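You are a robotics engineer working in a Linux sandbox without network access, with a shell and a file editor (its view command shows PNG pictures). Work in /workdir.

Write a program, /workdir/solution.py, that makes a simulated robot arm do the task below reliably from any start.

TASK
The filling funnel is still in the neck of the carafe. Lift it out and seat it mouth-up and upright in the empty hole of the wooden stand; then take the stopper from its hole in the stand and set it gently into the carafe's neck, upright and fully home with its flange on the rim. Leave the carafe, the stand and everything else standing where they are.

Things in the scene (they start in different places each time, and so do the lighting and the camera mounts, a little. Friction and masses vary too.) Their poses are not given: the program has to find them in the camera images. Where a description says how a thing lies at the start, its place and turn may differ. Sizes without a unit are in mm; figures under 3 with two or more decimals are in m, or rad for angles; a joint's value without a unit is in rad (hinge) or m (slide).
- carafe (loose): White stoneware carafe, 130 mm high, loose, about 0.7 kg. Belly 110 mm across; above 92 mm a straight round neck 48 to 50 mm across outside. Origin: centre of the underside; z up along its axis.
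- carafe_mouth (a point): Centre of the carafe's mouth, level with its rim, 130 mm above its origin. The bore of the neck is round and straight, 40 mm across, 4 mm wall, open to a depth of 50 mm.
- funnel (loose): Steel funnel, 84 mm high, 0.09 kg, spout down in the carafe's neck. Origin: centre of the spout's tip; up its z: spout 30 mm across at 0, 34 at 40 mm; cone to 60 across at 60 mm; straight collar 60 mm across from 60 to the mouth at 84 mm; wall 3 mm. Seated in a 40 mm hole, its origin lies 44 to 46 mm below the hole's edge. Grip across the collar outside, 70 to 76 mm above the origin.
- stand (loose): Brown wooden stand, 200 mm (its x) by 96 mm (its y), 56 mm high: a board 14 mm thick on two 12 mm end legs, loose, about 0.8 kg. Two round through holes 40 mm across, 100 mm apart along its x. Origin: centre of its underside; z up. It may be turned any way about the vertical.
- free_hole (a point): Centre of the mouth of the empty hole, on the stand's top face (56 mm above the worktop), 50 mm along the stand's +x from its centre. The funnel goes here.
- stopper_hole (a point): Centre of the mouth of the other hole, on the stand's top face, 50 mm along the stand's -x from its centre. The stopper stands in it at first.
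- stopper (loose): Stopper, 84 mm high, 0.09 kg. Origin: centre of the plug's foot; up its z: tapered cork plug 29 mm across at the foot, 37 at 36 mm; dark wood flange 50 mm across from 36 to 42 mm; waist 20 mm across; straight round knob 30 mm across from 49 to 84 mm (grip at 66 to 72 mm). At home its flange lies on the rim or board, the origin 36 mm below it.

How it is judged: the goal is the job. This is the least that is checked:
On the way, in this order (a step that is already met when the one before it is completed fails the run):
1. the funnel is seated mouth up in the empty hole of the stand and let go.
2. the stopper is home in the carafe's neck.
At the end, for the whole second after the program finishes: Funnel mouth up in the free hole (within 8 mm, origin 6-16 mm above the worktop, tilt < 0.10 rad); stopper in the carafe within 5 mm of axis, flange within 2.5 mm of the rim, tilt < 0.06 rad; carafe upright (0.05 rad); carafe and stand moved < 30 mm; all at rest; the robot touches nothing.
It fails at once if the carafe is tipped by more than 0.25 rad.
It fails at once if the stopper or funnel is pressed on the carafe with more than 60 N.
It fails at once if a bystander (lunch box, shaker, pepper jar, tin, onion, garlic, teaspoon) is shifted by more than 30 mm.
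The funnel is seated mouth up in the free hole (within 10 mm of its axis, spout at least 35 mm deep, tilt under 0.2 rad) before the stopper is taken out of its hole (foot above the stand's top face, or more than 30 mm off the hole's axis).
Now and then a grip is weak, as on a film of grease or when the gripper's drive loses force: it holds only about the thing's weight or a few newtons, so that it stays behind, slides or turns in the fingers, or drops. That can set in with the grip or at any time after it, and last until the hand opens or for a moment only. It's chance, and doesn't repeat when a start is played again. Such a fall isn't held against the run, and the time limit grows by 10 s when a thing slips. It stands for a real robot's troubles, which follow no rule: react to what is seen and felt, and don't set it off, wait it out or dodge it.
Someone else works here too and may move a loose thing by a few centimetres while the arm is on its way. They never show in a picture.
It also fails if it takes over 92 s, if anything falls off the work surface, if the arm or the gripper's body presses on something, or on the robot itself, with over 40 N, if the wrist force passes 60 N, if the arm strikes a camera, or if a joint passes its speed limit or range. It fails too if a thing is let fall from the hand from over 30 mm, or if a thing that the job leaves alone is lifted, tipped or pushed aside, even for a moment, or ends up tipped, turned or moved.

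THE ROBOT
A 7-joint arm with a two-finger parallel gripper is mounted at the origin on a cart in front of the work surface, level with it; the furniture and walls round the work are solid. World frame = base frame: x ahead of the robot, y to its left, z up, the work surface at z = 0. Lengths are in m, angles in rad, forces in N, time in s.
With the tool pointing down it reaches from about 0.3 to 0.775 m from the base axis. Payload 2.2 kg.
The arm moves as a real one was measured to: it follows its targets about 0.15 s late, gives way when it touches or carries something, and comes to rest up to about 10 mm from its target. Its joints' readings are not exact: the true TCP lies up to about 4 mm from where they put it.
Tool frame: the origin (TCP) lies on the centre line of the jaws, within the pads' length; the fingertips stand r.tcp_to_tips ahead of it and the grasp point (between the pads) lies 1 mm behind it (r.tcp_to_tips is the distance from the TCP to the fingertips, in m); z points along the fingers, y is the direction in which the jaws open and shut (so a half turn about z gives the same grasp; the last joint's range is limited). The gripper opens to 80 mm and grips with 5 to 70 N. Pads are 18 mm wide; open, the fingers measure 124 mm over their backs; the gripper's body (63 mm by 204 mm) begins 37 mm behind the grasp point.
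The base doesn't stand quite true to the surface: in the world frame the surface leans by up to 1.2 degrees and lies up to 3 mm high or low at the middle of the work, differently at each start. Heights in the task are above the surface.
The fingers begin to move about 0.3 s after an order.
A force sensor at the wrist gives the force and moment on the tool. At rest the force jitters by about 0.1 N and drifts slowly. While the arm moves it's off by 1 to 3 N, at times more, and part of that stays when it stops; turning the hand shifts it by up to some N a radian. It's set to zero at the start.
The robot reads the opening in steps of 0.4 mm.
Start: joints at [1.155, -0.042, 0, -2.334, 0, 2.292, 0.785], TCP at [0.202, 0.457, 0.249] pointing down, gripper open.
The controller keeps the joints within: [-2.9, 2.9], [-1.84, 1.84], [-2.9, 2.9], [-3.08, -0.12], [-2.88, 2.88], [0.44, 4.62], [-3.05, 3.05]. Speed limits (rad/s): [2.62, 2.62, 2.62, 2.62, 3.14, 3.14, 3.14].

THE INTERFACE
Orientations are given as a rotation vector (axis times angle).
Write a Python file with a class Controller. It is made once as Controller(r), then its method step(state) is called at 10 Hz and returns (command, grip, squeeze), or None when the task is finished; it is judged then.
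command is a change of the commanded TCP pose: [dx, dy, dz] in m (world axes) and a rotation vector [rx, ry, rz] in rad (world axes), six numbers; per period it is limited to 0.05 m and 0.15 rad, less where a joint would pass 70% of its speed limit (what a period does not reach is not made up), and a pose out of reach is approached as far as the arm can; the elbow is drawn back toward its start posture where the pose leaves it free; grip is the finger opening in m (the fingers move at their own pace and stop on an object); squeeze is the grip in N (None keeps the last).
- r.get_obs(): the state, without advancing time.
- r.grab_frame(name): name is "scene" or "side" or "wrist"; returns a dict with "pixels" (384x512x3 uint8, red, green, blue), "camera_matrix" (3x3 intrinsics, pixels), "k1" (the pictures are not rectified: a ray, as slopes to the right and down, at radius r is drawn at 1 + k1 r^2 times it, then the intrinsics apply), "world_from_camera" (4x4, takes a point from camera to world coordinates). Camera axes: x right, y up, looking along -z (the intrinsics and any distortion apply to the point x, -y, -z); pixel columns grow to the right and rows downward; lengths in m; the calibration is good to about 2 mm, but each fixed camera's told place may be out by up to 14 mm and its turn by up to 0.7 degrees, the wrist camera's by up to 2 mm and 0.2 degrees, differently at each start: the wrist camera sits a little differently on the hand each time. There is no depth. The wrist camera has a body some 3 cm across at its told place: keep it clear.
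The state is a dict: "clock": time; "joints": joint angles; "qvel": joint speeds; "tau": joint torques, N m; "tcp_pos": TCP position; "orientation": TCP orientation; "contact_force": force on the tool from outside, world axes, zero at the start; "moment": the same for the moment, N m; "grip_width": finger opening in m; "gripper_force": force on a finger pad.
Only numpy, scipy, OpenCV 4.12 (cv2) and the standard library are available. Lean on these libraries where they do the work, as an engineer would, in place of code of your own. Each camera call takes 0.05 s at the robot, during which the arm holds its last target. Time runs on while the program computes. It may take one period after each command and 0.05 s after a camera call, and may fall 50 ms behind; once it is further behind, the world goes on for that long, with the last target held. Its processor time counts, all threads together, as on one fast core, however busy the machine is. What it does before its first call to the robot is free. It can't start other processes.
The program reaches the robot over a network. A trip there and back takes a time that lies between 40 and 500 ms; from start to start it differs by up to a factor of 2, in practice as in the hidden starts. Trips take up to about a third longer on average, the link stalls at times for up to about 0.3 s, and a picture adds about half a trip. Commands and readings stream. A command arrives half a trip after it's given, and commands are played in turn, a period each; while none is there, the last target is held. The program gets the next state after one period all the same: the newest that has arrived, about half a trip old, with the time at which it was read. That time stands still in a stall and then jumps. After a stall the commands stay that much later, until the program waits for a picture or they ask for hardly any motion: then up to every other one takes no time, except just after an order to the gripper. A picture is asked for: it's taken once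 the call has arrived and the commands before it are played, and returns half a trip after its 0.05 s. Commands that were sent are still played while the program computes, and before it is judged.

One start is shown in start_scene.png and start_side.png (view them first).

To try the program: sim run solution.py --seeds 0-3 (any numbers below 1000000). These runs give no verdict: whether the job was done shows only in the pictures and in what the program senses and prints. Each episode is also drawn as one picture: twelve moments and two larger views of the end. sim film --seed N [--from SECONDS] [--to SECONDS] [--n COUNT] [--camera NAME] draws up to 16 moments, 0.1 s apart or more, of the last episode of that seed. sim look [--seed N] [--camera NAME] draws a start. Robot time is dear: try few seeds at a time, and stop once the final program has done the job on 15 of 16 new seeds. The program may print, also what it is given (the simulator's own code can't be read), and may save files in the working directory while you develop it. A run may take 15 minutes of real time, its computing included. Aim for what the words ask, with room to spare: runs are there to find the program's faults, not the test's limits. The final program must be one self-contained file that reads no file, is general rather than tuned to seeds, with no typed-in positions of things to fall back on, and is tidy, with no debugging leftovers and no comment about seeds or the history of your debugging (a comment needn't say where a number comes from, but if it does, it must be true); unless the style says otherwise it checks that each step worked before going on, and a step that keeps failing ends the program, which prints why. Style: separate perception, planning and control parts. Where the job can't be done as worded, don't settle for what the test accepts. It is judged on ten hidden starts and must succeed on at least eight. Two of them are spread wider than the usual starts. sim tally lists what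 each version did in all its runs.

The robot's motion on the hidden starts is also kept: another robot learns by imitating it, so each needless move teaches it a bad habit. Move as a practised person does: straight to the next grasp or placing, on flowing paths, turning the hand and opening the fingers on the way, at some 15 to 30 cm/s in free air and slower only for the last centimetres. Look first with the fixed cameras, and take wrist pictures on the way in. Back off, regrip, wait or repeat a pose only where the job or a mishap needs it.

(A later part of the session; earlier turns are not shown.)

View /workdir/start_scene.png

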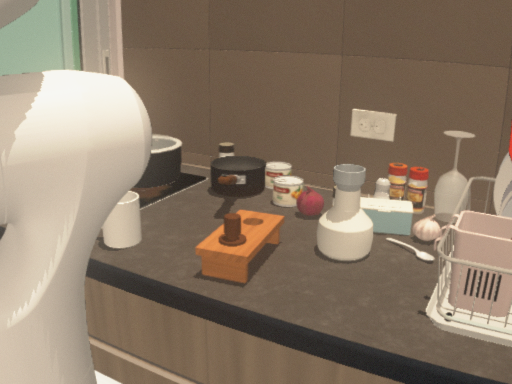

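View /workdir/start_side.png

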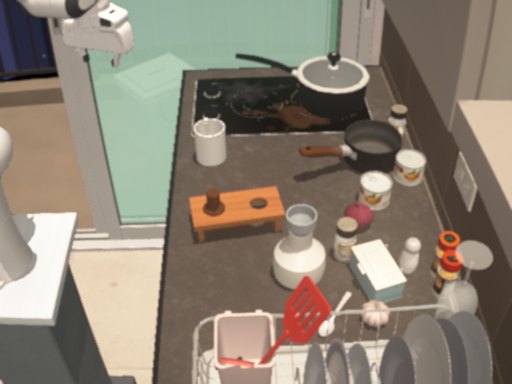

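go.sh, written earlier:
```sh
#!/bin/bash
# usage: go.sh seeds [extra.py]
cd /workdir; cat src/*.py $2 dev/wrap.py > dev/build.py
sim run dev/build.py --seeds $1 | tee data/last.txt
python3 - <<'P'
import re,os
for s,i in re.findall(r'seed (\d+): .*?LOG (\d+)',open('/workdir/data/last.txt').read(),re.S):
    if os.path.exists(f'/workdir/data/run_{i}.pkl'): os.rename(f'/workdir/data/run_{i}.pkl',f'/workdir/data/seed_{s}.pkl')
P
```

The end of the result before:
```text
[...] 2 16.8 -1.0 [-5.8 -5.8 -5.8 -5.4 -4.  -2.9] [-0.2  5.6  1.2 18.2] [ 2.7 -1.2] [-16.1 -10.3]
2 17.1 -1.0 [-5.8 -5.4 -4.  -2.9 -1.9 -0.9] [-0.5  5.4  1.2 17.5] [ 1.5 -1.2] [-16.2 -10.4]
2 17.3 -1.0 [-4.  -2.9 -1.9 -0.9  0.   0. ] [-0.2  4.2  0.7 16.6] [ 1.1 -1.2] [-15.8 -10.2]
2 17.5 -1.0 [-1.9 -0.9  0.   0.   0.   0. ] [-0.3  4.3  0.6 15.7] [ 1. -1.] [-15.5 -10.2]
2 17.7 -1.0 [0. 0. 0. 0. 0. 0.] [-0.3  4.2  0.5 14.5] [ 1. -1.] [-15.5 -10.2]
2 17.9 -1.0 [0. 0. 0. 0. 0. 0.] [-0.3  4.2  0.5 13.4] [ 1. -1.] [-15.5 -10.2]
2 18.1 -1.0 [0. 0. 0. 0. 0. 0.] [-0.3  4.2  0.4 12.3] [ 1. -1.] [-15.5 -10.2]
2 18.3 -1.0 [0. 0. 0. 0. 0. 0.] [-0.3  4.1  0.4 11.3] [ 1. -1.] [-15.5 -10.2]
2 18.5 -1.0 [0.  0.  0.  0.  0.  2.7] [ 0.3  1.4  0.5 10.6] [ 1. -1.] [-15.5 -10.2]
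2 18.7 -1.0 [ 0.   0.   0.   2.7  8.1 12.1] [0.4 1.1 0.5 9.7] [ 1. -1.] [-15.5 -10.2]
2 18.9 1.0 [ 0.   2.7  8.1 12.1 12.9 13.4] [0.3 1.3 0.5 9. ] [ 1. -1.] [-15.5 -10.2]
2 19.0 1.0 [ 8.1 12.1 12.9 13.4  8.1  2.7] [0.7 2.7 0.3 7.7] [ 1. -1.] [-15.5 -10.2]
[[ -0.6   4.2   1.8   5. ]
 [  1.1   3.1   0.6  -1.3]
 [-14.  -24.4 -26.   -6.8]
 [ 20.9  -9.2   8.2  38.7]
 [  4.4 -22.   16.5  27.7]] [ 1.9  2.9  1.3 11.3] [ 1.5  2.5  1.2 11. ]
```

```bash
cd /workdir; python3 - <<'E'
s=open('src/a_geom.py').read()
a=s.index('STOPPER = Lathe'); b=s.index('CARAFE = Lathe')
s=s[:a]+'''STOPPER = Lathe([(0, 0), (14.4, 0), (18.4, 36), (24.5, 36), (24.5, 42), (10, 42), (10, 49),
                 (14.9, 51.5), (14.9, 81.5), (13.2, 84), (0, 84)])
'''+s[b:]
s=s.replace("sharp = normals[i - 1] @ normals[i] < 0.5","sharp = normals[i - 1] @ normals[i] < 0.4")
open('src/a_geom.py','w').write(s)
s=open('src/c_find.py').read()
a=s.index('def relocate'); b=s.index('def locate_held')
s=s[:a]+'''def relocate(picture, model, guess, screens=()):
    """Pose of a thing expected at the guess; looks further afield in case it has been moved."""
    fit = locate(picture, model, guess, 24 * MM, screens=screens)
    if fit.support < SURE:
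        fit = best_of([fit, locate(picture, model, guess, 80 * MM, screens=screens)])
    if fit.support < SURE and model[0][0] is BOARD:
        fit = best_of([fit, locate(picture, model, guess, 80 * MM, np.linspace(-0.45, 0.45, 12), screens)])
    return fit


def locate_part(picture, shape, guess, screens, doubt=(2 * MM, 2 * MM, 1 * MM, 0.02, 0.02, 0)):
    """Pose of a funnel or stopper that should be close to the guess."""
    pivot = pose(shape.centre)
    fit = refine(picture, [(shape, inverse(pivot))], guess @ pivot, np.array(doubt), screens)
    return Fit(fit.pose @ inverse(pivot), fit.support)


'''+s[b:]
open('src/c_find.py','w').write(s)
s=open('src/f_ctrl.py').read()
s=s.replace("""    DRAG_OUTWARD, DRAG_PITCH = 3.5 * MM, -0.018
""","""    DRAG_OUTWARD, DRAG_PITCH = 4.3 * MM, -0.02
    DRAG_PER_CLIMB = 3.0  # drag grows by this share for each m/s of vertical speed
""").replace("""        self.trim, self.rising = np.zeros(6), 0.0
""","""        self.trim, self.rising, self.climb = np.zeros(6), 0.0, 0.0
""").replace("""        climb = reference[2, 3] - self.reference[2, 3]
        self.rising = np.clip(self.rising + np.clip(climb / (2 * MM), -1.4, 1.4), -1, 1)
""","""        rise = reference[2, 3] - self.reference[2, 3]
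        self.rising = np.clip(self.rising + np.clip(rise / (2 * MM), -1.4, 1.4), -1, 1)
        self.climb = rise / PERIOD
""").replace("""        drag = np.r_[self.DRAG_OUTWARD * outward, self.DRAG_PITCH * np.cross(UP, outward)]
        step = difference(nudge(aim, -self.rising * drag), self.sent)
""","""        drag = np.r_[self.DRAG_OUTWARD * (self.rising + self.DRAG_PER_CLIMB * self.climb) * outward,
                     self.DRAG_PITCH * self.rising * np.cross(UP, outward)]
        self.climb = 0.0
        step = difference(nudge(aim, -drag), self.sent)
""")
a=s.index('    def halt'); b=s.index('class Cameras')
s=s[:a]+'''    def miss(self):
        """Offset of the hand from the reference position."""
        return self.state["tcp_pos"] - self.reference[:3, 3]

    def holds(self, width):
        return abs(self.width - width) < 5 * MM

    def descend(self, path, stop=lambda: False, touch_below=-np.inf):
        """Play a downward path and let the hand catch up, feeling for contact all the way.

        Returns "touched" for a light contact below height touch_below, "blocked" for a firm one
        above it, "stopped" if stop() came true, and "arrived" otherwise.
        """
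        self.trimming = True
        forces, outcome = [], None

        def ended():
            nonlocal outcome
            low = self.state["tcp_pos"][2] < touch_below
            if not low or len(forces) < 3:
                forces.append(self.force)
            push = self.force - np.median(forces[-9:], axis=0)
            if stop():
                outcome = "stopped"
            elif low and push[2] > 2.0:
                outcome = "touched"
            elif push[2] > 6 or np.linalg.norm(push) > 8:
                outcome = "blocked"
            return outcome is not None

        if (yield from self.follow(path, ended)):
            if touch_below > -np.inf:
                self.trimming = False
                yield from self.wait(ended, 0.7)
            else:
                yield from self.wait(lambda: ended() or (np.abs(self.miss()) < np.array([1.2, 1.2, 7]) * MM).all(), 0.7)
        if outcome is not None:
            self.trimming = False
            self.reference = raised(self.reference, max(0.0, self.miss()[2] - MM))
        return outcome or "arrived"

    def close_on(self, width):
        """Shut the fingers; returns whether they came to rest on something that wide."""
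        self.opening = 0.0
        yield from self.wait(lambda: self.width < width + 5 * MM, 1.6)
        self.trimming = False
        yield from self.wait(lambda: self.state["gripper_force"] > 0.5 * self.squeeze
                             or self.width < width - 6 * MM, 0.5)
        return self.holds(width)

    def let_go(self, opening):
        """Open the fingers and wait until they are off the part."""
        gripped = self.width
        self.opening = opening
        yield from self.wait(lambda: self.width > min(gripped + 1.5 * MM, opening - 2 * MM), 1.5)


'''+s[b:]
open('src/f_ctrl.py','w').write(s)
s=open('src/e_plan.py').read()
s=s.replace("0.015 + 3.5 * (points[:, 2] - b[2])","0.02 + 3.5 * (points[:, 2] - b[2])")
open('src/e_plan.py','w').write(s)
E
cat > src/g_task.py <<'E'

# ---------------------------------------------------------------------- task

Part = namedtuple("Part", "name shape grip_height width opening release depth")
THE_FUNNEL = Part("funnel", FUNNEL, 72 * MM, 60 * MM, 80 * MM, 73 * MM, 45 * MM)
THE_STOPPER = Part("stopper", STOPPER, 67 * MM, 30 * MM, 54 * MM, 50 * MM, 36 * MM)

class GiveUp(Exception):
    pass


class Controller:
    def __init__(self, robot):
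        self.arm = Arm(robot.get_obs())
        self.cameras = Cameras(robot, self.arm)
        self.script = self.run()

    def step(self, state):
        if state["clock"] >= self.arm.state["clock"]:
            self.arm.read(state)
        try:
            next(self.script)
        except StopIteration:
            return None
        except GiveUp as reason:
            print("Stopped:", reason)
            return None
        return self.arm.command()

    def lost(self,why):
        arm=self.arm;print('LOST',why,arm.state['clock'],arm.hand[:3,3],arm.width,arm.state['gripper_force'])
        yield from arm.let_go(.08)
        p=arm.hand[:3,3].copy();p[2]=.31
        yield from arm.follow(plan_transit(arm.reference,hand_pose(p,USUAL_YAW),.23,0,0))
        self.cameras.wrist();self.cameras.fixed()
        yield from arm.wait(lambda:False,1.)
        self.cameras.wrist()
        raise GiveUp('lost')

    def run(self):
        arm=self.arm
        pictures = self.cameras.fixed()
        carafe, stand = survey_carafe(pictures).pose, survey_stand(pictures).pose
        clear=0
        for part in (THE_FUNNEL,THE_STOPPER):
            F=part is THE_FUNNEL
            src=carafe@FUNNEL_IN_CARAFE if F else stand@STOPPER_IN_STAND
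            yaw=USUAL_YAW if F else yaw_clear_of(carafe,carry(src,part.grip_height*UP))
            g=upright_grasp(part,src,yaw)
            path=plan_transit(arm.reference,raised(g,.06),clear,g[2,3]+(.09 if F else .065))
            for i,p in enumerate(path):
                if i==4: arm.opening=part.opening
                arm.move_to(p);arm.trimming=True;yield
            pic,hand=self.cameras.wrist();scr=placed(hand_model(arm.width),hand)
            if F:
                fit=relocate(pic,CARAFE_WITH_FUNNEL,carafe,scr);self.note('carafe',fit,carafe);carafe=fit.pose;src=carafe@FUNNEL_IN_CARAFE
            else:
                fit=relocate(pic,STAND_WITH_STOPPER,stand,scr+[(FUNNEL,stand@FUNNEL_IN_STAND)]);self.note('stand2',fit,stand);stand=fit.pose;src=stand@STOPPER_IN_STAND
                self.note('funnel seated',locate_part(pic,FUNNEL,stand@FUNNEL_IN_STAND,scr+placed(STAND_WITH_STOPPER,stand)),stand@FUNNEL_IN_STAND)
            fit=locate_part(pic,part.shape,src,scr+(placed(BARE_CARAFE,carafe) if F else placed(BARE_STAND,stand)));self.note(part.name,fit,src);src=fit.pose
            g=upright_grasp(part,src,yaw)
            out=yield from arm.descend(plan_descent(arm.reference,g,g[2,3]+.025,NEAR_SPEED))
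            if out!='arrived': yield from self.lost(out)
            ok=yield from arm.close_on(part.width)
            held=inverse(arm.hand)@src;held[1,3]=0
            self.note('grip %.0fN'%arm.state['gripper_force'],Fit(arm.hand,arm.width),g)
            dst=stand@FUNNEL_IN_STAND if F else carafe@STOPPER_IN_CARAFE
            yaw=yaw_clear_of(carafe,carry(dst,part.grip_height*UP)) if F else USUAL_YAW
            s=seating_pose(held,dst,yaw)
            clear=g[2,3]+part.depth+(.005 if F else .03)
            ok=yield from arm.follow(plan_transit(arm.reference,raised(s,part.depth+.04),clear,.235),lambda:not arm.holds(part.width))
            if not ok: yield from self.lost('transit')
            arm.trimming=True
            pic,hand=self.cameras.wrist();scr=placed(hand_model(arm.width),hand)
            fit=locate_held(pic,part.shape,hand,arm.width,held);self.note('held',fit,held);held=fit.pose;scr.append((part.shape,hand@held))
            if F:
                fit=relocate(pic,STAND_WITH_STOPPER,stand,scr);self.note('stand',fit,stand);stand=fit.pose;dst=stand@FUNNEL_IN_STAND
            else:
                fit=relocate(pic,BARE_CARAFE,carafe,scr);self.note('carafe2',fit,carafe);carafe=fit.pose;dst=carafe@STOPPER_IN_CARAFE
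            s=seating_pose(held,dst,yaw)
            out=yield from arm.descend(plan_descent(arm.reference,raised(s,-4*MM),s[2,3]+part.depth+3*MM,HOLE_SPEED),lambda:not arm.holds(part.width),s[2,3]+5*MM)
            self.note(out,Fit(arm.hand,0),s)
            if out in('blocked','stopped'): yield from self.lost(out)
            yield from arm.let_go(part.release)
            clear=s[2,3]+.028
        yield from arm.follow(plan_transit(arm.reference,raised(arm.reference,.06),clear,0,0))
        pic,hand=self.cameras.wrist();scr=placed(hand_model(arm.width),hand)
        fit=relocate(pic,BARE_CARAFE+[(STOPPER,STOPPER_IN_CARAFE)],carafe,scr);self.note('carafe3',fit,carafe);carafe=fit.pose
        self.note('stopper seated',locate_part(pic,STOPPER,carafe@STOPPER_IN_CARAFE,scr+placed(BARE_CARAFE,carafe)),carafe@STOPPER_IN_CARAFE)
    def note(self,n,fit,ref):
        print('%5.2f %-15s %.3f %s d %s tilt %s'%(self.arm.state['clock'],n,fit.support,(fit.pose[:3,3]*1e3).round(),((fit.pose-ref)[:3,3]*1e3).round(1),((fit.pose-ref)[:2,2]*1e3).round()))
E
dev/go.sh 3-10 | grep -v -e LOG -e printed -e drawn
```

```text
seed 3: ran (20.52 s, 0.42 s of it while the program computed)
  peaks (forces smoothed over 0.04 s; joint_speed as a share of its limit): {'wrist_N': 9.02, 'joint_speed': 0.28}
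     4.12 carafe          0.902 [ 501. -124.   -6.] d [-1.6 -5.9 -5.7] tilt [-17.  -2.]
     4.12 funnel          0.860 [ 499. -125.   79.] d [-0.1 -0.2 -0. ] tilt [0. 3.]
     5.72 grip 30N        0.060 [ 499. -125.  149.] d [ 1.3  0.2 -1.1] tilt [2. 9.]
     8.08 held            0.842 [-0.  1. 69.] d [ 0.7  1.1 -1.4] tilt [-7. -5.]
     8.08 stand           0.808 [577. 128.   0.] d [-1.9 -3.4  0.5] tilt [-10.   1.]
    10.19 arrived         0.000 [531. 147.  78.] d [-0.1 -0.9 -1.8] tilt [ 4. -0.]
    12.05 stand2          0.776 [577. 128.   0.] d [ 0.1 -0.2 -0.1] tilt [-6. -4.]
    12.05 funnel seated   0.934 [530. 147.   9.] d [-0.7 -0.6 -1.5] tilt [2. 6.]
    12.05 stopper         0.804 [623. 109.  21.] d [ 0.1 -0.1 -0.2] tilt [-3. -1.]
    13.94 grip 30N        0.029 [623. 109.  87.] d [1.6 0.4 0.4] tilt [-1.  0.]
    16.42 held            0.821 [-0.  1. 67.] d [-0.2  1.3  0.1] tilt [-9. -0.]
    16.42 carafe2         0.834 [ 502. -124.   -5.] d [0.8 0.1 0.8] tilt [-1.  2.]
    17.71 touched         0.000 [ 499. -123.  157.] d [-0.2 -0.2  1.3] tilt [6. 1.]
    19.17 carafe3         0.885 [ 502. -124.   -4.] d [0.2 0.2 0.7] tilt [-2. -1.]
    19.17 stopper seated  0.832 [ 500. -124.   90.] d [-0.1  0.5  0.2] tilt [ 1. -9.]
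seed 4: ran (20.05 s, 0.26 s of it while the program computed)
  peaks (forces smoothed over 0.04 s; joint_speed as a share of its limit): {'wrist_N': 11.1, 'joint_speed': 0.28}
     3.43 carafe          0.919 [571. 147.   1.] d [ 7.1 -7.7  0.9] tilt [8. 7.]
     3.43 funnel          0.907 [572. 148.  86.] d [-0.1  0.1  0.2] tilt [ 1. -0.]
     5.55 grip 30N        0.059 [574. 151. 156.] d [ 1.4  2.5 -1.1] tilt [-4. 20.]
     7.96 held            0.878 [-4. -0. 69.] d [ 0.4 -0.3 -0.8] tilt [-4. -5.]
     7.96 stand           0.778 [494. -96.   4.] d [ 6.  -3.9  4.5] tilt [ 5. -0.]
     9.57 touched         0.000 [452. -71.  84.] d [ 0.4 -1.  -0.8] tilt [-0. -1.]
    11.55 stand2          0.863 [494. -98.   5.] d [-0.6 -1.8  0.1] tilt [5. 3.]
    11.55 funnel seated   0.883 [450. -74.  15.] d [ 0.5  0.8 -1.3] tilt [-9. -2.]
    11.55 stopper         0.981 [ 538. -122.   24.] d [ 0.1 -0.2 -0.3] tilt [-0.  3.]
    13.32 grip 30N        0.029 [ 541. -122.   91.] d [ 1.8 -0.4  1. ] tilt [-2.  1.]
    15.80 held            0.880 [-0. -1. 66.] d [-0.  -0.8 -0.5] tilt [2. 2.]
    15.80 carafe2         0.803 [572. 147.  -0.] d [ 1.  -0.4 -1.3] tilt [3. 5.]
    17.11 touched         0.000 [576. 149. 164.] d [2.1 0.7 3.5] tilt [-4. -1.]
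    18.68 carafe3         0.745 [573. 147.   3.] d [0.4 0.3 3.4] tilt [10.  0.]
    18.68 stopper seated  0.940 [575. 148.  97.] d [0.6 0.2 0.2] tilt [-7. -2.]
seed 5: ran (19.97 s, 0.66 s of it while the program computed)
  peaks (forces smoothed over 0.04 s; joint_speed as a share of its limit): {'wrist_N': 3.65, 'joint_speed': 0.28}
     4.42 carafe          0.899 [ 580. -148.   -6.] d [ 8.3 -3.4 -6.4] tilt [ -3. -12.]
     4.42 funnel          0.905 [ 579. -149.   78.] d [ 0.2 -0.1 -0.1] tilt [-3. -0.]
     6.03 grip 30N        0.059 [ 581. -149.  147.] d [ 1.8  0.6 -2. ] tilt [ 6. 17.]
     8.32 held            0.833 [-1. -0. 68.] d [ 0.3 -0.1 -1.3] tilt [-3.  0.]
     8.32 stand           0.696 [631.  76.  -0.] d [ 8.9 -3.2 -0. ] tilt [-2. -0.]
    10.04 touched         0.000 [672. 104.  78.] d [ 0.1 -1.4 -0.4] tilt [-0. -2.]
    11.84 stand2          0.956 [631.  76.   0.] d [0.3 0.3 0.1] tilt [ -2. -10.]
    11.84 funnel seated   0.930 [672. 104.  10.] d [ 0.2 -0.6 -1.3] tilt [-3. 14.]
    11.84 stopper         0.947 [590.  47.  19.] d [-0.3 -0.3 -0.2] tilt [4. 1.]
    14.05 grip 30N        0.029 [591.  46.  85.] d [ 1.1 -0.2 -0.2] tilt [ 8. -2.]
    LOST transit 14.7417 [0.59135914 0.04590001 0.12017306] 0.020034 0.0
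    Stopped: lost
seed 6: ran (20.17 s, 0.24 s of it while the program computed)
  peaks (forces smoothed over 0.04 s; joint_speed as a share of its limit): {'wrist_N': 8.14, 'joint_speed': 0.3}
     3.52 carafe          0.933 [670. 122.   3.] d [-13.5 -20.7   3.3] tilt [11.  2.]
     3.52 funnel          0.960 [671. 121.  88.] d [ 0.  -0.4 -0.1] tilt [0. 4.]
     5.52 grip 30N        0.058 [673. 122. 158.] d [ 1.   0.2 -1.1] tilt [-1.  3.]
     7.62 held            0.888 [ 0. -0. 69.] d [ 1.  -0.3 -0.8] tilt [-10.  -7.]
     7.62 stand           0.889 [ 524. -140.    6.] d [-11.  -14.4   5.7] tilt [0. 1.]
     9.81 touched         0.000 [535. -93.  85.] d [ 0.4 -1.  -1.3] tilt [6. 4.]
    11.64 stand2          0.972 [ 523. -141.    6.] d [-1.1 -0.1 -0.1] tilt [ 9. -4.]
    11.64 funnel seated   0.923 [534. -91.  15.] d [ 1.   0.3 -1.9] tilt [-12.   1.]
    11.64 stopper         0.968 [ 513. -190.   25.] d [ 0.  -0.  -0.2] tilt [ 1. -1.]
    13.23 grip 30N        0.029 [ 514. -190.   94.] d [ 0.2 -0.4  2.2] tilt [-0. -2.]
    16.07 held            0.840 [ 0. -1. 69.] d [-0.6 -1.   0.4] tilt [3. 4.]
    16.07 carafe2         0.839 [671. 122.   2.] d [ 0.8  0.4 -1.4] tilt [ 3. -1.]
    17.27 touched         0.000 [675. 122. 167.] d [2.3 0.1 2.5] tilt [-3. -0.]
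    18.84 carafe3         0.801 [671. 122.   4.] d [0.4 0.1 2.4] tilt [11. -1.]
    18.84 stopper seated  0.950 [674. 122.  99.] d [0.7 0.3 0.2] tilt [-10.  -3.]
seed 7: ran (23.17 s, 0.47 s of it while the program computed)
  peaks (forces smoothed over 0.04 s; joint_speed as a share of its limit): {'wrist_N': 8.67, 'joint_speed': 0.29}
     4.46 carafe          0.893 [ 623. -179.   -2.] d [11.5 -3.  -2.1] tilt [-10.  -8.]
     4.46 funnel          0.895 [ 622. -180.   83.] d [ 0.2 -0.3  0.1] tilt [-4.  4.]
     6.87 grip 32N        0.058 [ 622. -181.  153.] d [ 1.2 -0.8 -0.8] tilt [-1.  0.]
     9.87 held            0.846 [ 2.  0. 69.] d [ 0.9  0.1 -1.6] tilt [-9. 10.]
     9.87 stand           0.748 [550. 298.   7.] d [ 8.6 -4.   7.1] tilt [ -9. -10.]
    12.06 arrived         0.000 [511. 265.  85.] d [-0.  -0.5 -0.6] tilt [ 6. -4.]
    14.37 stand2          0.868 [551. 298.   7.] d [ 0.4 -0.5 -0. ] tilt [-2. -2.]
    14.37 funnel seated   0.886 [512. 266.  17.] d [-0.4 -0.6 -0.5] tilt [-1.  7.]
    14.37 stopper         0.887 [589. 329.  28.] d [-0.1  0.2 -0.1] tilt [ 1. -4.]
    16.06 grip 30N        0.029 [589. 330.  95.] d [0.7 1.4 1. ] tilt [-4.  3.]
    19.26 held            0.837 [-1.  1. 67.] d [-0.2  0.8  0.4] tilt [-9. -3.]
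    19.26 carafe2         0.913 [ 624. -179.   -2.] d [1.4 0.4 0.1] tilt [-2.  0.]
    20.45 touched         0.000 [ 625. -178.  161.] d [ 1.9 -0.3  1.4] tilt [-0.  0.]
    21.83 carafe3         0.827 [ 624. -179.   -1.] d [-0.3 -0.2  0.6] tilt [14. -4.]
    21.83 stopper seated  0.791 [ 625. -179.   93.] d [0.8 0.5 0.1] tilt [-9. -7.]
seed 8: ran (19.31 s, 0.25 s of it while the program computed)
  peaks (forces smoothed over 0.04 s; joint_speed as a share of its limit): {'wrist_N': 6.36, 'joint_speed': 0.28}
     3.38 carafe          0.888 [589. 120.  -0.] d [ 0.3  6.  -0.2] tilt [2. 3.]
     3.38 funnel          0.879 [589. 120.  85.] d [-0.  -0.2  0. ] tilt [1. 4.]
     5.67 grip 34N        0.059 [590. 121. 154.] d [ 0.9  0.3 -1.7] tilt [-2.  4.]
     7.66 held            0.862 [-1.  0. 68.] d [ 0.3  0.1 -1. ] tilt [-4. -4.]
     7.66 stand           0.779 [547. -58.   2.] d [-0.5  6.1  2. ] tilt [1. 2.]
     9.25 touched         0.000 [497. -57.  80.] d [ 0.3 -1.  -0.9] tilt [ 2. -1.]
    11.02 stand2          0.849 [548. -58.   2.] d [ 0.8 -0.4  0.2] tilt [ 1. -1.]
    11.02 funnel seated   0.960 [498. -58.  12.] d [-0.1 -0.4 -1.6] tilt [-12.   0.]
    11.02 stopper         0.944 [598. -59.  22.] d [ 0.2  0.  -0.3] tilt [-3. -2.]
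    13.23 grip 30N        0.029 [599. -59.  87.] d [ 1.5 -0.2 -0.4] tilt [ 1. -0.]
    15.37 held            0.859 [-0. -0. 65.] d [-0.6 -0.4 -0.2] tilt [6. 3.]
    15.37 carafe2         0.810 [589. 121.   0.] d [0.6 0.3 0.4] tilt [-1.  3.]
    16.57 touched         0.000 [592. 122. 160.] d [1.9 0.3 0. ] tilt [-2.  1.]
    17.97 carafe3         0.815 [589. 120.   2.] d [-0.4 -0.7  1.4] tilt [12.  5.]
    17.97 stopper seated  0.965 [591. 122.  96.] d [0.8 0.6 0.3] tilt [-10.  -7.]
seed 9: ran (15.37 s, 0.29 s of it while the program computed)
  peaks (forces smoothed over 0.04 s; joint_speed as a share of its limit): {'wrist_N': 10.49, 'joint_speed': 0.29}
     4.17 carafe          0.953 [ 646. -159.    0.] d [ 7.8 -8.   0.3] tilt [7. 8.]
     4.17 funnel          0.939 [ 647. -159.   86.] d [0.1 0.2 0.2] tilt [-1. -1.]
     6.58 grip 30N        0.058 [ 648. -159.  155.] d [ 0.9 -0.7 -1.5] tilt [-2.  0.]
     9.38 held            0.866 [ 1. -1. 68.] d [ 0.4 -0.7 -2. ] tilt [-4.  3.]
     9.38 stand           0.726 [610. 236.   0.] d [13.1 -6.9  0.4] tilt [4. 1.]
    10.07 blocked         0.000 [651. 249. 122.] d [-6.8 -1.2 43.3] tilt [-6.  4.]
    LOST blocked 10.075 [0.65111014 0.24915445 0.12204992] 0.05821200000000001 29.91942776734504
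    Stopped: lost
seed 10: ran (18.67 s, 0.25 s of it while the program computed)
  peaks (forces smoothed over 0.04 s; joint_speed as a share of its limit): {'wrist_N': 6.97, 'joint_speed': 0.27}
     3.68 carafe          0.960 [603. -38.  -1.] d [  0.1 -13.3  -0.5] tilt [11. -4.]
     3.68 funnel          0.951 [604. -39.  84.] d [ 0.1 -0.5 -0.2] tilt [-1.  5.]
     5.28 grip 30N        0.059 [607. -38. 155.] d [ 2.3  1.3 -0.7] tilt [ 1. 19.]
     7.49 held            0.896 [-2. -0. 69.] d [ 0.9 -0.4 -1.1] tilt [-8. -9.]
     7.49 stand           0.916 [536. 135.   3.] d [ -0.9 -14.7   3.2] tilt [ 8. -4.]
     9.09 touched         0.000 [490. 120.  82.] d [ 0.3 -0.5 -1.2] tilt [ 4. -2.]
    10.89 stand2          0.944 [536. 135.   4.] d [-0.1 -0.4  0.4] tilt [6. 0.]
    10.89 funnel seated   0.967 [489. 119.  14.] d [ 0.2 -0.4 -1.3] tilt [-14.  -2.]
    10.89 stopper         0.927 [584. 150.  23.] d [ 0.1 -0.1 -0.4] tilt [-0. -2.]
    12.49 grip 30N        0.029 [586. 150.  90.] d [1.9 0.4 1.5] tilt [-5. -1.]
    14.64 held            0.864 [-0. -0. 67.] d [-0.3 -0.3 -0.2] tilt [-6. -7.]
    14.64 carafe2         0.886 [605. -38.  -0.] d [ 1.9 -0.2  0.5] tilt [1. 3.]
    15.93 touched         0.000 [610. -38. 160.] d [ 2.4 -0.5 -0.9] tilt [-3. -4.]
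    17.32 carafe3         0.879 [605. -38.   1.] d [-0.4  0.2  1.1] tilt [14. -4.]
    17.32 stopper seated  0.930 [608. -39.  95.] d [ 0.8 -0.1 -0.1] tilt [-11.   1.]
8 run
```

```bash
cd /workdir; python3 dev/trace.py 9 8.2 10.6; echo; python3 dev/trace.py 5 13.7 15.1; echo;  python3 dev/trace.py 4 15.3 17.8; echo; python3 dev/trace.py 4 3.5 6.3;  python3 dev/wp.py 5 9 7
```

View /workdir/pics/z1.png

```text
8.28 [644.6 152.4 235. ] e [ -6.  -87.7  -1.2] [15. 25.] trim [-5.4 -0.6  2.9] [-9.  1.] F [ 0.7 -1.  -0.6] w 58.2/0 30N 
8.38 [644.4 179.  234.7] e [ -9.  -87.1  -0.7] [14. 26.] trim [-5.4 -0.6  2.9] [-9.  1.] F [ 0.5 -0.5 -1.9] w 58.2/0 30N 
8.47 [644.2 201.9 231.9] e [-11.8 -85.5   3.5] [14. 24.] trim [-5.4 -0.6  2.9] [-9.  1.] F [-0.7  0.7 -0.3] w 58.2/0 30N 
8.58 [644.1 220.  226.4] e [-14.5 -74.9  11.9] [14. 18.] trim [-5.4 -0.6  2.9] [-9.  1.] F [-1.9 -0.1 -0.5] w 58.2/0 30N 
8.68 [643.9 234.7 218.1] e [-15.8 -63.6  21.8] [15. 11.] trim [-5.4 -0.6  2.9] [-9.  1.] F [-0.3  1.2 -0.9] w 58.2/0 30N 
8.78 [643.9 245.9 207.1] e [-15.5 -52.3  32.1] [15.  6.] trim [-5.4 -0.6  2.9] [-9.  1.] F [-0.4  1.9  0.1] w 58.2/0 30N 
8.88 [643.8 253.8 192.1] e [-13.9 -38.3  42.7] [15.  3.] trim [-5.4 -0.6  2.9] [-9.  1.] F [ 1.4  2.3 -1. ] w 58.2/0 30N 
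8.98 [643.8 257.3 176.2] e [-12.4 -26.5  50.5] [14.  3.] trim [-5.4 -0.6  2.9] [-9.  1.] F [ 0.7  1.3 -1.8] w 58.2/0 30N 
9.08 [643.8 258.  165.5] e [-11.4 -15.5  50.2] [13.  5.] trim [-5.4 -0.6  2.9] [-9.  1.] F [-1.1  0.6 -1.6] w 58.2/0 30N 
9.18 [650.7 254.2 157.8] e [-17.7  -3.   44.3] [13.  7.] trim [-5.4 -0.6  2.9] [-9.  1.] F [ 0.   1.3 -0.8] w 58.2/0 30N 0.04
9.47 [656.7 251.  146.6] e [-21.4   7.7  17.3] [16. 11.] trim [-3.6 -0.8  2.7] [-13.  -3.] F [-0.1 -0.3 -2.5] w 58.2/0 30N 
9.57 [657.9 250.4 133.9] e [-20.8   8.5  30.7] [19.  7.] trim [-3.2 -1.3  2.6] [-16.  -4.] F [-0.7  0.1 -1.1] w 58.2/0 30N 
9.68 [657.9 250.4 125.6] e [-18.2   6.8  40.3] [19.  3.] trim [-3.  -1.3  2.5] [-19.  -3.] F [-0.5  0.9  0.2] w 58.2/0 30N 
9.78 [657.9 250.4 119.5] e [-14.1   1.9  41.1] [13.  2.] trim [-2.8 -1.2  2.3] [-18.  -3.] F [ 0.2 -0.6  1.1] w 58.2/0 30N 
9.88 [657.9 250.4 113.4] e [-10.   -1.9  33.9] [7. 3.] trim [-2.7 -1.1  2.2] [-18.  -4.] F [ 0.4 -1.7  0.4] w 58.2/0 30N 
9.97 [657.9 250.4 107.4] e [-8.1 -2.4 24.6] [4. 6.] trim [-2.5 -0.8  2.1] [-19.  -6.] F [ 0.2  0.4 -2.2] w 58.2/0 30N 
10.07 [657.9 250.4 121. ] e [-6.8 -1.2  1. ] [4. 6.] trim [-0.4 -0.5  2. ] [-20.  -7.] F [-7.3 -0.8 23.3] w 58.2/80 30N 
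10.17 [657.9 250.4 121. ] e [-5.4  0.1  1. ] [5. 3.] trim [-0.4 -0.5  2. ] [-20.  -7.] F [-1.5 -0.3  7. ] w 58.2/80 30N 
10.28 [657.9 250.4 121. ] e [-5.1  0.2  0.6] [5. 2.] trim [-0.4 -0.5  2. ] [-20.  -7.] F [-0.8 -0.4  6. ] w 58.2/80 30N 
10.38 [657.9 250.4 121. ] e [-4.3  0.3  1.5] [ 5. -1.] trim [-0.4 -0.5  2. ] [-20.  -7.] F [-0.   0.  -1.2] w 58.2/80 30N 
10.47 [657.9 250.4 121. ] e [-3.   0.7  2.9] [ 5. -4.] trim [-0.4 -0.5  2. ] [-20.  -7.] F [-0.1  0.4 -1.2] w 58.2/80 30N 
10.57 [657.9 250.4 123.8] e [-2.6  0.8  0.7] [ 4. -6.] trim [-0.4 -0.5  2. ] [-20.  -7.] F [-0.2  0.6 -0.1] w 63.9/80 0N 

13.73 [589.9  45.9  85.3] e [ 0.7 -0.3 -0.1] [-3. -8.] trim [ 1.5 -0.3 -3. ] [ 8. 12.] F [-0.3 -0.6  0.1] w 49.9/0 0N 
13.85 [589.9  45.9  85.3] e [ 1.  -0.3 -0.2] [-2. -8.] trim [ 1.3 -0.3 -3. ] [ 9. 14.] F [-0.4 -0.2 -0.1] w 38.9/0 0N 
13.94 [589.9  45.9  85.3] e [ 1.1 -0.2 -0.1] [-2. -8.] trim [ 1.1 -0.3 -3. ] [ 9. 15.] F [-0.6 -0.3  0. ] w 29.9/0 0N 
14.05 [589.9  45.9  88.3] e [ 1.1 -0.2 -3.2] [-2. -8.] trim [ 1.1 -0.3 -3. ] [ 9. 15.] F [-0.1 -0.5  0. ] w 29.5/0 30N 
14.14 [589.9  45.9  97.4] e [  1.1  -0.2 -12.3] [-2. -8.] trim [ 1.1 -0.3 -3. ] [ 9. 15.] F [-0.6 -0.3  0.2] w 29.5/0 22N 
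14.25 [589.9  45.9 110.4] e [  1.1  -0.2 -25.2] [-1. -8.] trim [ 1.1 -0.3 -3. ] [ 9. 15.] F [-0.1 -0.6  0. ] w 29.9/0 3N 
14.35 [589.9  45.9 123.4] e [  0.4  -0.3 -38.5] [-1. -4.] trim [ 1.1 -0.3 -3. ] [ 9. 15.] F [ 0.3 -0.3 -0.5] w 29.9/0 3N 
14.45 [589.9  45.9 136.5] e [ -0.7  -0.4 -50.9] [-2.  7.] trim [ 1.1 -0.3 -3. ] [ 9. 15.] F [-0.1 -0.3 -1.1] w 29.9/0 3N 
14.55 [589.9  45.9 149.6] e [ -0.1  -0.3 -57.5] [-2. 13.] trim [ 1.1 -0.3 -3. ] [ 9. 15.] F [-0.6 -0.6 -0.5] w 29.9/0 3N 
14.63 [589.9  45.2 165.1] e [  0.9   0.6 -62.3] [-2. 15.] trim [ 1.1 -0.3 -3. ] [ 9. 15.] F [ 0.6 -0.5 -0.3] w 29.9/0 3N 
14.74 [589.9  45.2 165.1] e [  1.5   0.7 -44.9] [-1. 14.] trim [ 1.1 -0.3 -3. ] [ 9. 15.] F [0.1 1.1 0.4] w 20.0/80 0N 
14.83 [589.9  45.2 165.1] e [  1.4   0.8 -30.5] [-0. 14.] trim [ 1.1 -0.3 -3. ] [ 9. 15.] F [-0.  -1.3  1.2] w 4.2/80 0N 
14.94 [589.9  45.2 165.1] e [  0.7   0.6 -15.1] [ 0. 14.] trim [ 1.1 -0.3 -3. ] [ 9. 15.] F [-0.4 -0.4 -0.7] w 0.4/80 0N 
15.05 [589.9  45.2 165.1] e [-0.1  0.2 -3.8] [ 1. 15.] trim [ 1.1 -0.3 -3. ] [ 9. 15.] F [-0.2  0.6  1.5] w 0.4/80 0N 

15.34 [570.7 137.4 237.9] e [-19.3 -86.2  -2.4] [19. -0.] trim [-0.2 -2.4 -3.3] [-4.  1.] F [ 2.2 -1.2 -1.1] w 29.5/0 30N 
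15.44 [572.  148.  237.9] e [-18.5 -70.5  -1.6] [19. -2.] trim [-0.2 -2.4 -3.3] [-4.  1.] F [-0.2  0.1  0.3] w 29.5/0 30N 
15.54 [573.8 148.2 227.9] e [-17.8 -45.7   8.1] [19. -2.] trim [-0.2 -2.4 -3.3] [-4.  1.] F [-0.1 -1.3 -1.2] w 29.5/0 30N 0.03
15.91 [574.1 148.2 215.7] e [-9.9  0.  18.1] [17.  4.] trim [ 1.3 -2.3 -3.1] [-10.  -0.] F [ 0.3  0.5 -1.1] w 29.5/0 30N 
15.98 [574.1 148.2 204.1] e [-9.2 -0.4 29.4] [17.  5.] trim [ 2.8 -2.2 -2.9] [-13.  -2.] F [ 0.4 -0.6 -1. ] w 29.5/0 30N 
16.11 [574.1 148.2 197. ] e [-8.6 -1.2 35.5] [16.  7.] trim [ 3.7 -1.9 -2.8] [-15.  -4.] F [ 0.1 -0.5 -0.4] w 29.5/0 30N 
16.20 [574.1 148.2 191.4] e [-6.8 -1.6 36.1] [15.  7.] trim [ 4.  -1.5 -2.6] [-16.  -5.] F [-0.9 -0.1  0.1] w 29.5/0 30N 
16.29 [574.1 148.2 185.7] e [-3.7 -1.8 31.3] [13.  3.] trim [ 3.9 -1.2 -2.5] [-18.  -4.] F [-0.8 -0.9 -0.3] w 29.5/0 30N 
16.41 [574.1 148.2 180.1] e [-1.  -1.7 20.7] [10.  3.] trim [ 3.8 -0.9 -2.4] [-19.  -5.] F [-0.   0.1 -2.1] w 29.5/0 30N 
16.49 [574.1 148.2 174.5] e [ 0.4 -1.1 17.7] [8. 3.] trim [ 3.7 -0.8 -2.3] [-21.  -6.] F [-0.2 -1.3 -1.2] w 29.5/0 30N 
16.61 [574.1 148.2 168.8] e [ 1.5 -0.2 17. ] [6. 1.] trim [ 3.2 -0.9 -2.1] [-21.  -6.] F [ 1.2 -1.7 -1.4] w 29.5/0 30N 
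16.71 [574.1 148.2 163.7] e [ 1.8  0.4 19.1] [5. 1.] trim [ 2.8 -1.1 -2. ] [-22.  -5.] F [ 0.8 -0.6 -0.7] w 29.5/0 30N 
16.81 [574.1 148.2 159.9] e [ 2.1  0.8 19.3] [3. 0.] trim [ 2.4 -1.3 -1.9] [-22.  -5.] F [-0.1 -0.3 -0. ] w 29.5/0 30N 
16.90 [574.1 148.2 157.2] e [ 2.4  0.9 17.8] [2. 1.] trim [ 2.  -1.4 -1.8] [-22.  -6.] F [ 0.3 -0.2  0.1] w 29.5/0 30N 
17.00 [574.1 148.2 156. ] e [ 2.5  0.8 13.3] [0. 3.] trim [ 1.5 -1.6 -1.8] [-22.  -7.] F [-0.6 -0.3 -0.1] w 29.5/0 30N 
17.11 [574.1 148.2 162.5] e [2.1 0.7 1. ] [-1.  4.] trim [ 1.2 -1.7 -1.7] [-22.  -8.] F [-5.8 -1.9 16.3] w 29.5/50 30N 
17.21 [574.1 148.2 162.5] e [2.4 0.7 1.1] [-2.  3.] trim [ 1.2 -1.7 -1.7] [-22.  -8.] F [-2.9 -1.1  7. ] w 29.5/50 30N 
17.32 [574.1 148.2 162.5] e [2.4 0.7 1. ] [-3.  2.] trim [ 1.2 -1.7 -1.7] [-22.  -8.] F [-3.9 -1.1 10.4] w 29.5/50 30N 
17.41 [574.1 148.2 162.5] e [2.5 0.7 1.1] [-4.  2.] trim [ 1.2 -1.7 -1.7] [-22.  -8.] F [-3.7 -1.1  7.9] w 29.5/50 30N 
17.52 [574.1 148.2 162.5] e [2.5 0.7 1.1] [-5.  1.] trim [ 1.2 -1.7 -1.7] [-22.  -8.] F [-3.1 -0.6  6.5] w 29.5/50 30N 
17.59 [574.1 148.2 162.5] e [2.5 0.7 1.1] [-6.  1.] trim [ 1.2 -1.7 -1.7] [-22.  -8.] F [-0.9 -0.3  1.7] w 30.2/50 1N 
17.70 [574.1 148.2 165.2] e [ 2.5  0.2 -2.3] [-6. -1.] trim [ 1.2 -1.7 -1.7] [-22.  -8.] F [ 0.5 -0.1  0. ] w 38.6/50 0N 
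17.79 [574.1 148.2 173.1] e [  2.5  -0.2 -10.7] [-7. -3.] trim [ 1.2 -1.7 -1.7] [-22.  -8.] F [ 0.5 -0.2 -0. ] w 47.2/50 0N 

3.54 [572.3 148.6 197.3] e [-8.4  4.2 14.1] [ -9. -12.] trim [ 0.5 -0.2 -1.8] [9. 4.] F [ 0.7  0.1 -1.2] w 80.1/80 0N 
3.64 [572.5 148.5 185.5] e [-7.3  6.  26.6] [ -9. -14.] trim [ 0.6 -0.6 -1.7] [11.  7.] F [ 0.6  1.  -0.9] w 80.1/80 0N 
3.74 [572.5 148.5 176.1] e [-6.2  5.4 36.7] [ -7. -16.] trim [ 0.7 -0.8 -1.6] [11. 11.] F [0.5 0.4 0.7] w 80.1/80 0N 
3.84 [572.5 148.5 169.3] e [-5.4  1.6 39.9] [ -5. -10.] trim [ 0.7 -0.7 -1.5] [12. 12.] F [-0.2 -0.2  1.7] w 80.1/80 0N 
3.93 [572.5 148.5 164.4] e [-3.8 -2.  36.1] [-3. -5.] trim [ 0.8 -0.4 -1.5] [12. 11.] F [ 0.5 -0.7  0.4] w 80.1/80 0N 
3.97 [572.5 148.5 160.8] e [-3.4 -2.8 35.5] [-3. -3.] trim [ 1.  -0.  -1.4] [12. 10.] F [ 0.3 -1.9 -0.7] w 80.1/80 0N 
3.97 [572.5 148.5 158.2] e [-3.4 -2.8 38.1] [-3. -3.] trim [ 1.  -0.  -1.4] [12. 10.] F [ 0.3 -1.9 -0.7] w 80.1/80 0N 
4.22 [572.5 148.5 157. ] e [-1.6 -1.7 11.4] [-5.  6.] trim [ 1.5  0.4 -1.3] [14.  8.] F [ 1.  -0.2 -1.1] w 80.1/80 0N 
4.34 [572.5 148.5 157. ] e [-0.5 -1.4  9.6] [-4.  6.] trim [ 1.4  0.6 -1.3] [15.  7.] F [ 0.4 -0.3 -0.6] w 80.1/80 0N 
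4.44 [572.5 148.5 157. ] e [ 0.1 -1.2  9.9] [-3.  5.] trim [ 1.2  0.8 -1.2] [15.  7.] F [ 0.5 -0.6  0.1] w 80.1/80 0N 
4.54 [572.5 148.5 157. ] e [ 0.1 -0.7  8.1] [-1.  5.] trim [ 1.2  0.9 -1.3] [15.  6.] F [ 0.4  0.  -0.4] w 80.1/80 0N 
4.65 [572.5 148.5 157. ] e [ 0.2 -0.2  4.4] [1. 6.] trim [ 1.3  0.8 -2.9] [14.  4.] F [ 1.  -0.2 -0.2] w 80.1/0 0N 
4.75 [572.5 148.5 157. ] e [0.5 0.2 1.4] [2. 6.] trim [ 1.1  0.7 -2.8] [14.  3.] F [ 1.  -0.6  0. ] w 80.1/0 0N 
4.84 [572.5 148.5 157. ] e [0.8 0.5 0.2] [5. 5.] trim [ 0.9  0.6 -2.3] [12.  3.] F [ 0.5 -0.1  0.2] w 80.1/0 0N 
4.94 [572.5 148.5 157. ] e [1.1 1.  0.1] [8. 4.] trim [ 0.6  0.3 -2.1] [10.  2.] F [ 0.4 -0.3  0.1] w 80.1/0 0N 
5.03 [572.5 148.5 157. ] e [ 1.2  1.4 -0.1] [10.  4.] trim [ 0.4  0.  -2.3] [8. 2.] F [ 0.2 -0.2 -0. ] w 80.1/0 0N 
5.14 [572.5 148.5 157. ] e [ 1.4  1.8 -0.2] [13.  3.] trim [ 0.1 -0.4 -2.4] [5. 1.] F [ 0.5  0.  -0.1] w 80.1/0 0N 
5.24 [572.5 148.5 157. ] e [ 1.5  2.1 -0.4] [16.  3.] trim [-0.2 -0.8 -2.2] [2. 0.] F [ 0.7 -0.2 -0.4] w 80.1/0 0N 
5.34 [572.5 148.5 157. ] e [ 1.6  2.3 -0.5] [18.  3.] trim [-0.5 -1.2 -2. ] [-1. -0.] F [ 0.2 -0.6 -0. ] w 74.5/0 0N 
5.44 [572.5 148.5 157. ] e [ 1.7  2.5 -0.7] [20.  3.] trim [-0.8 -1.7 -1.9] [-5. -1.] F [ 0.1 -0.3 -0. ] w 65.0/0 0N 
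5.55 [572.5 148.5 159.9] e [ 1.4  2.5 -3.9] [20.  4.] trim [-1.  -2.2 -1.7] [-8. -1.] F [-0.7 -0.4  1.7] w 59.3/0 30N 
5.63 [572.5 148.5 168.4] e [  1.4   2.4 -12.5] [19.  4.] trim [-1.  -2.2 -1.7] [-8. -1.] F [-0.8  0.   3.3] w 59.3/0 30N 
5.73 [572.5 148.5 180.8] e [  1.4   2.4 -25.1] [17.  3.] trim [-1.  -2.2 -1.7] [-8. -1.] F [-1.2 -0.2  4.4] w 59.3/0 30N 
5.84 [572.5 148.5 193.5] e [  1.4   2.4 -37.7] [15.  3.] trim [-1.  -2.2 -1.7] [-8. -1.] F [-1.3  0.5  4.1] w 59.3/0 30N 
5.94 [572.5 148.5 206.1] e [  1.3   2.4 -50.3] [12.  2.] trim [-1.  -2.2 -1.7] [-8. -1.] F [-1.1  0.8  3.7] w 59.3/0 30N 
6.04 [570.3 144.9 217.8] e [  3.5   6.  -61.9] [8. 1.] trim [-1.  -2.2 -1.7] [-8. -1.] F [-0.1  1.1  1.2] w 59.3/0 30N 
6.14 [563.7 133.8 226.1] e [  9.7  16.6 -68.8] [3. 3.] trim [-1.  -2.2 -1.7] [-8. -1.] F [ 0.8  0.4 -2.5] w 59.3/0 30N 
6.24 [553.3 116.5 231.4] e [ 19.1  32.4 -67.8] [-2.  6.] trim [-1.  -2.2 -1.7] [-8. -1.] F [-0.2 -0.5 -2.2] w 59.3/0 30N
```

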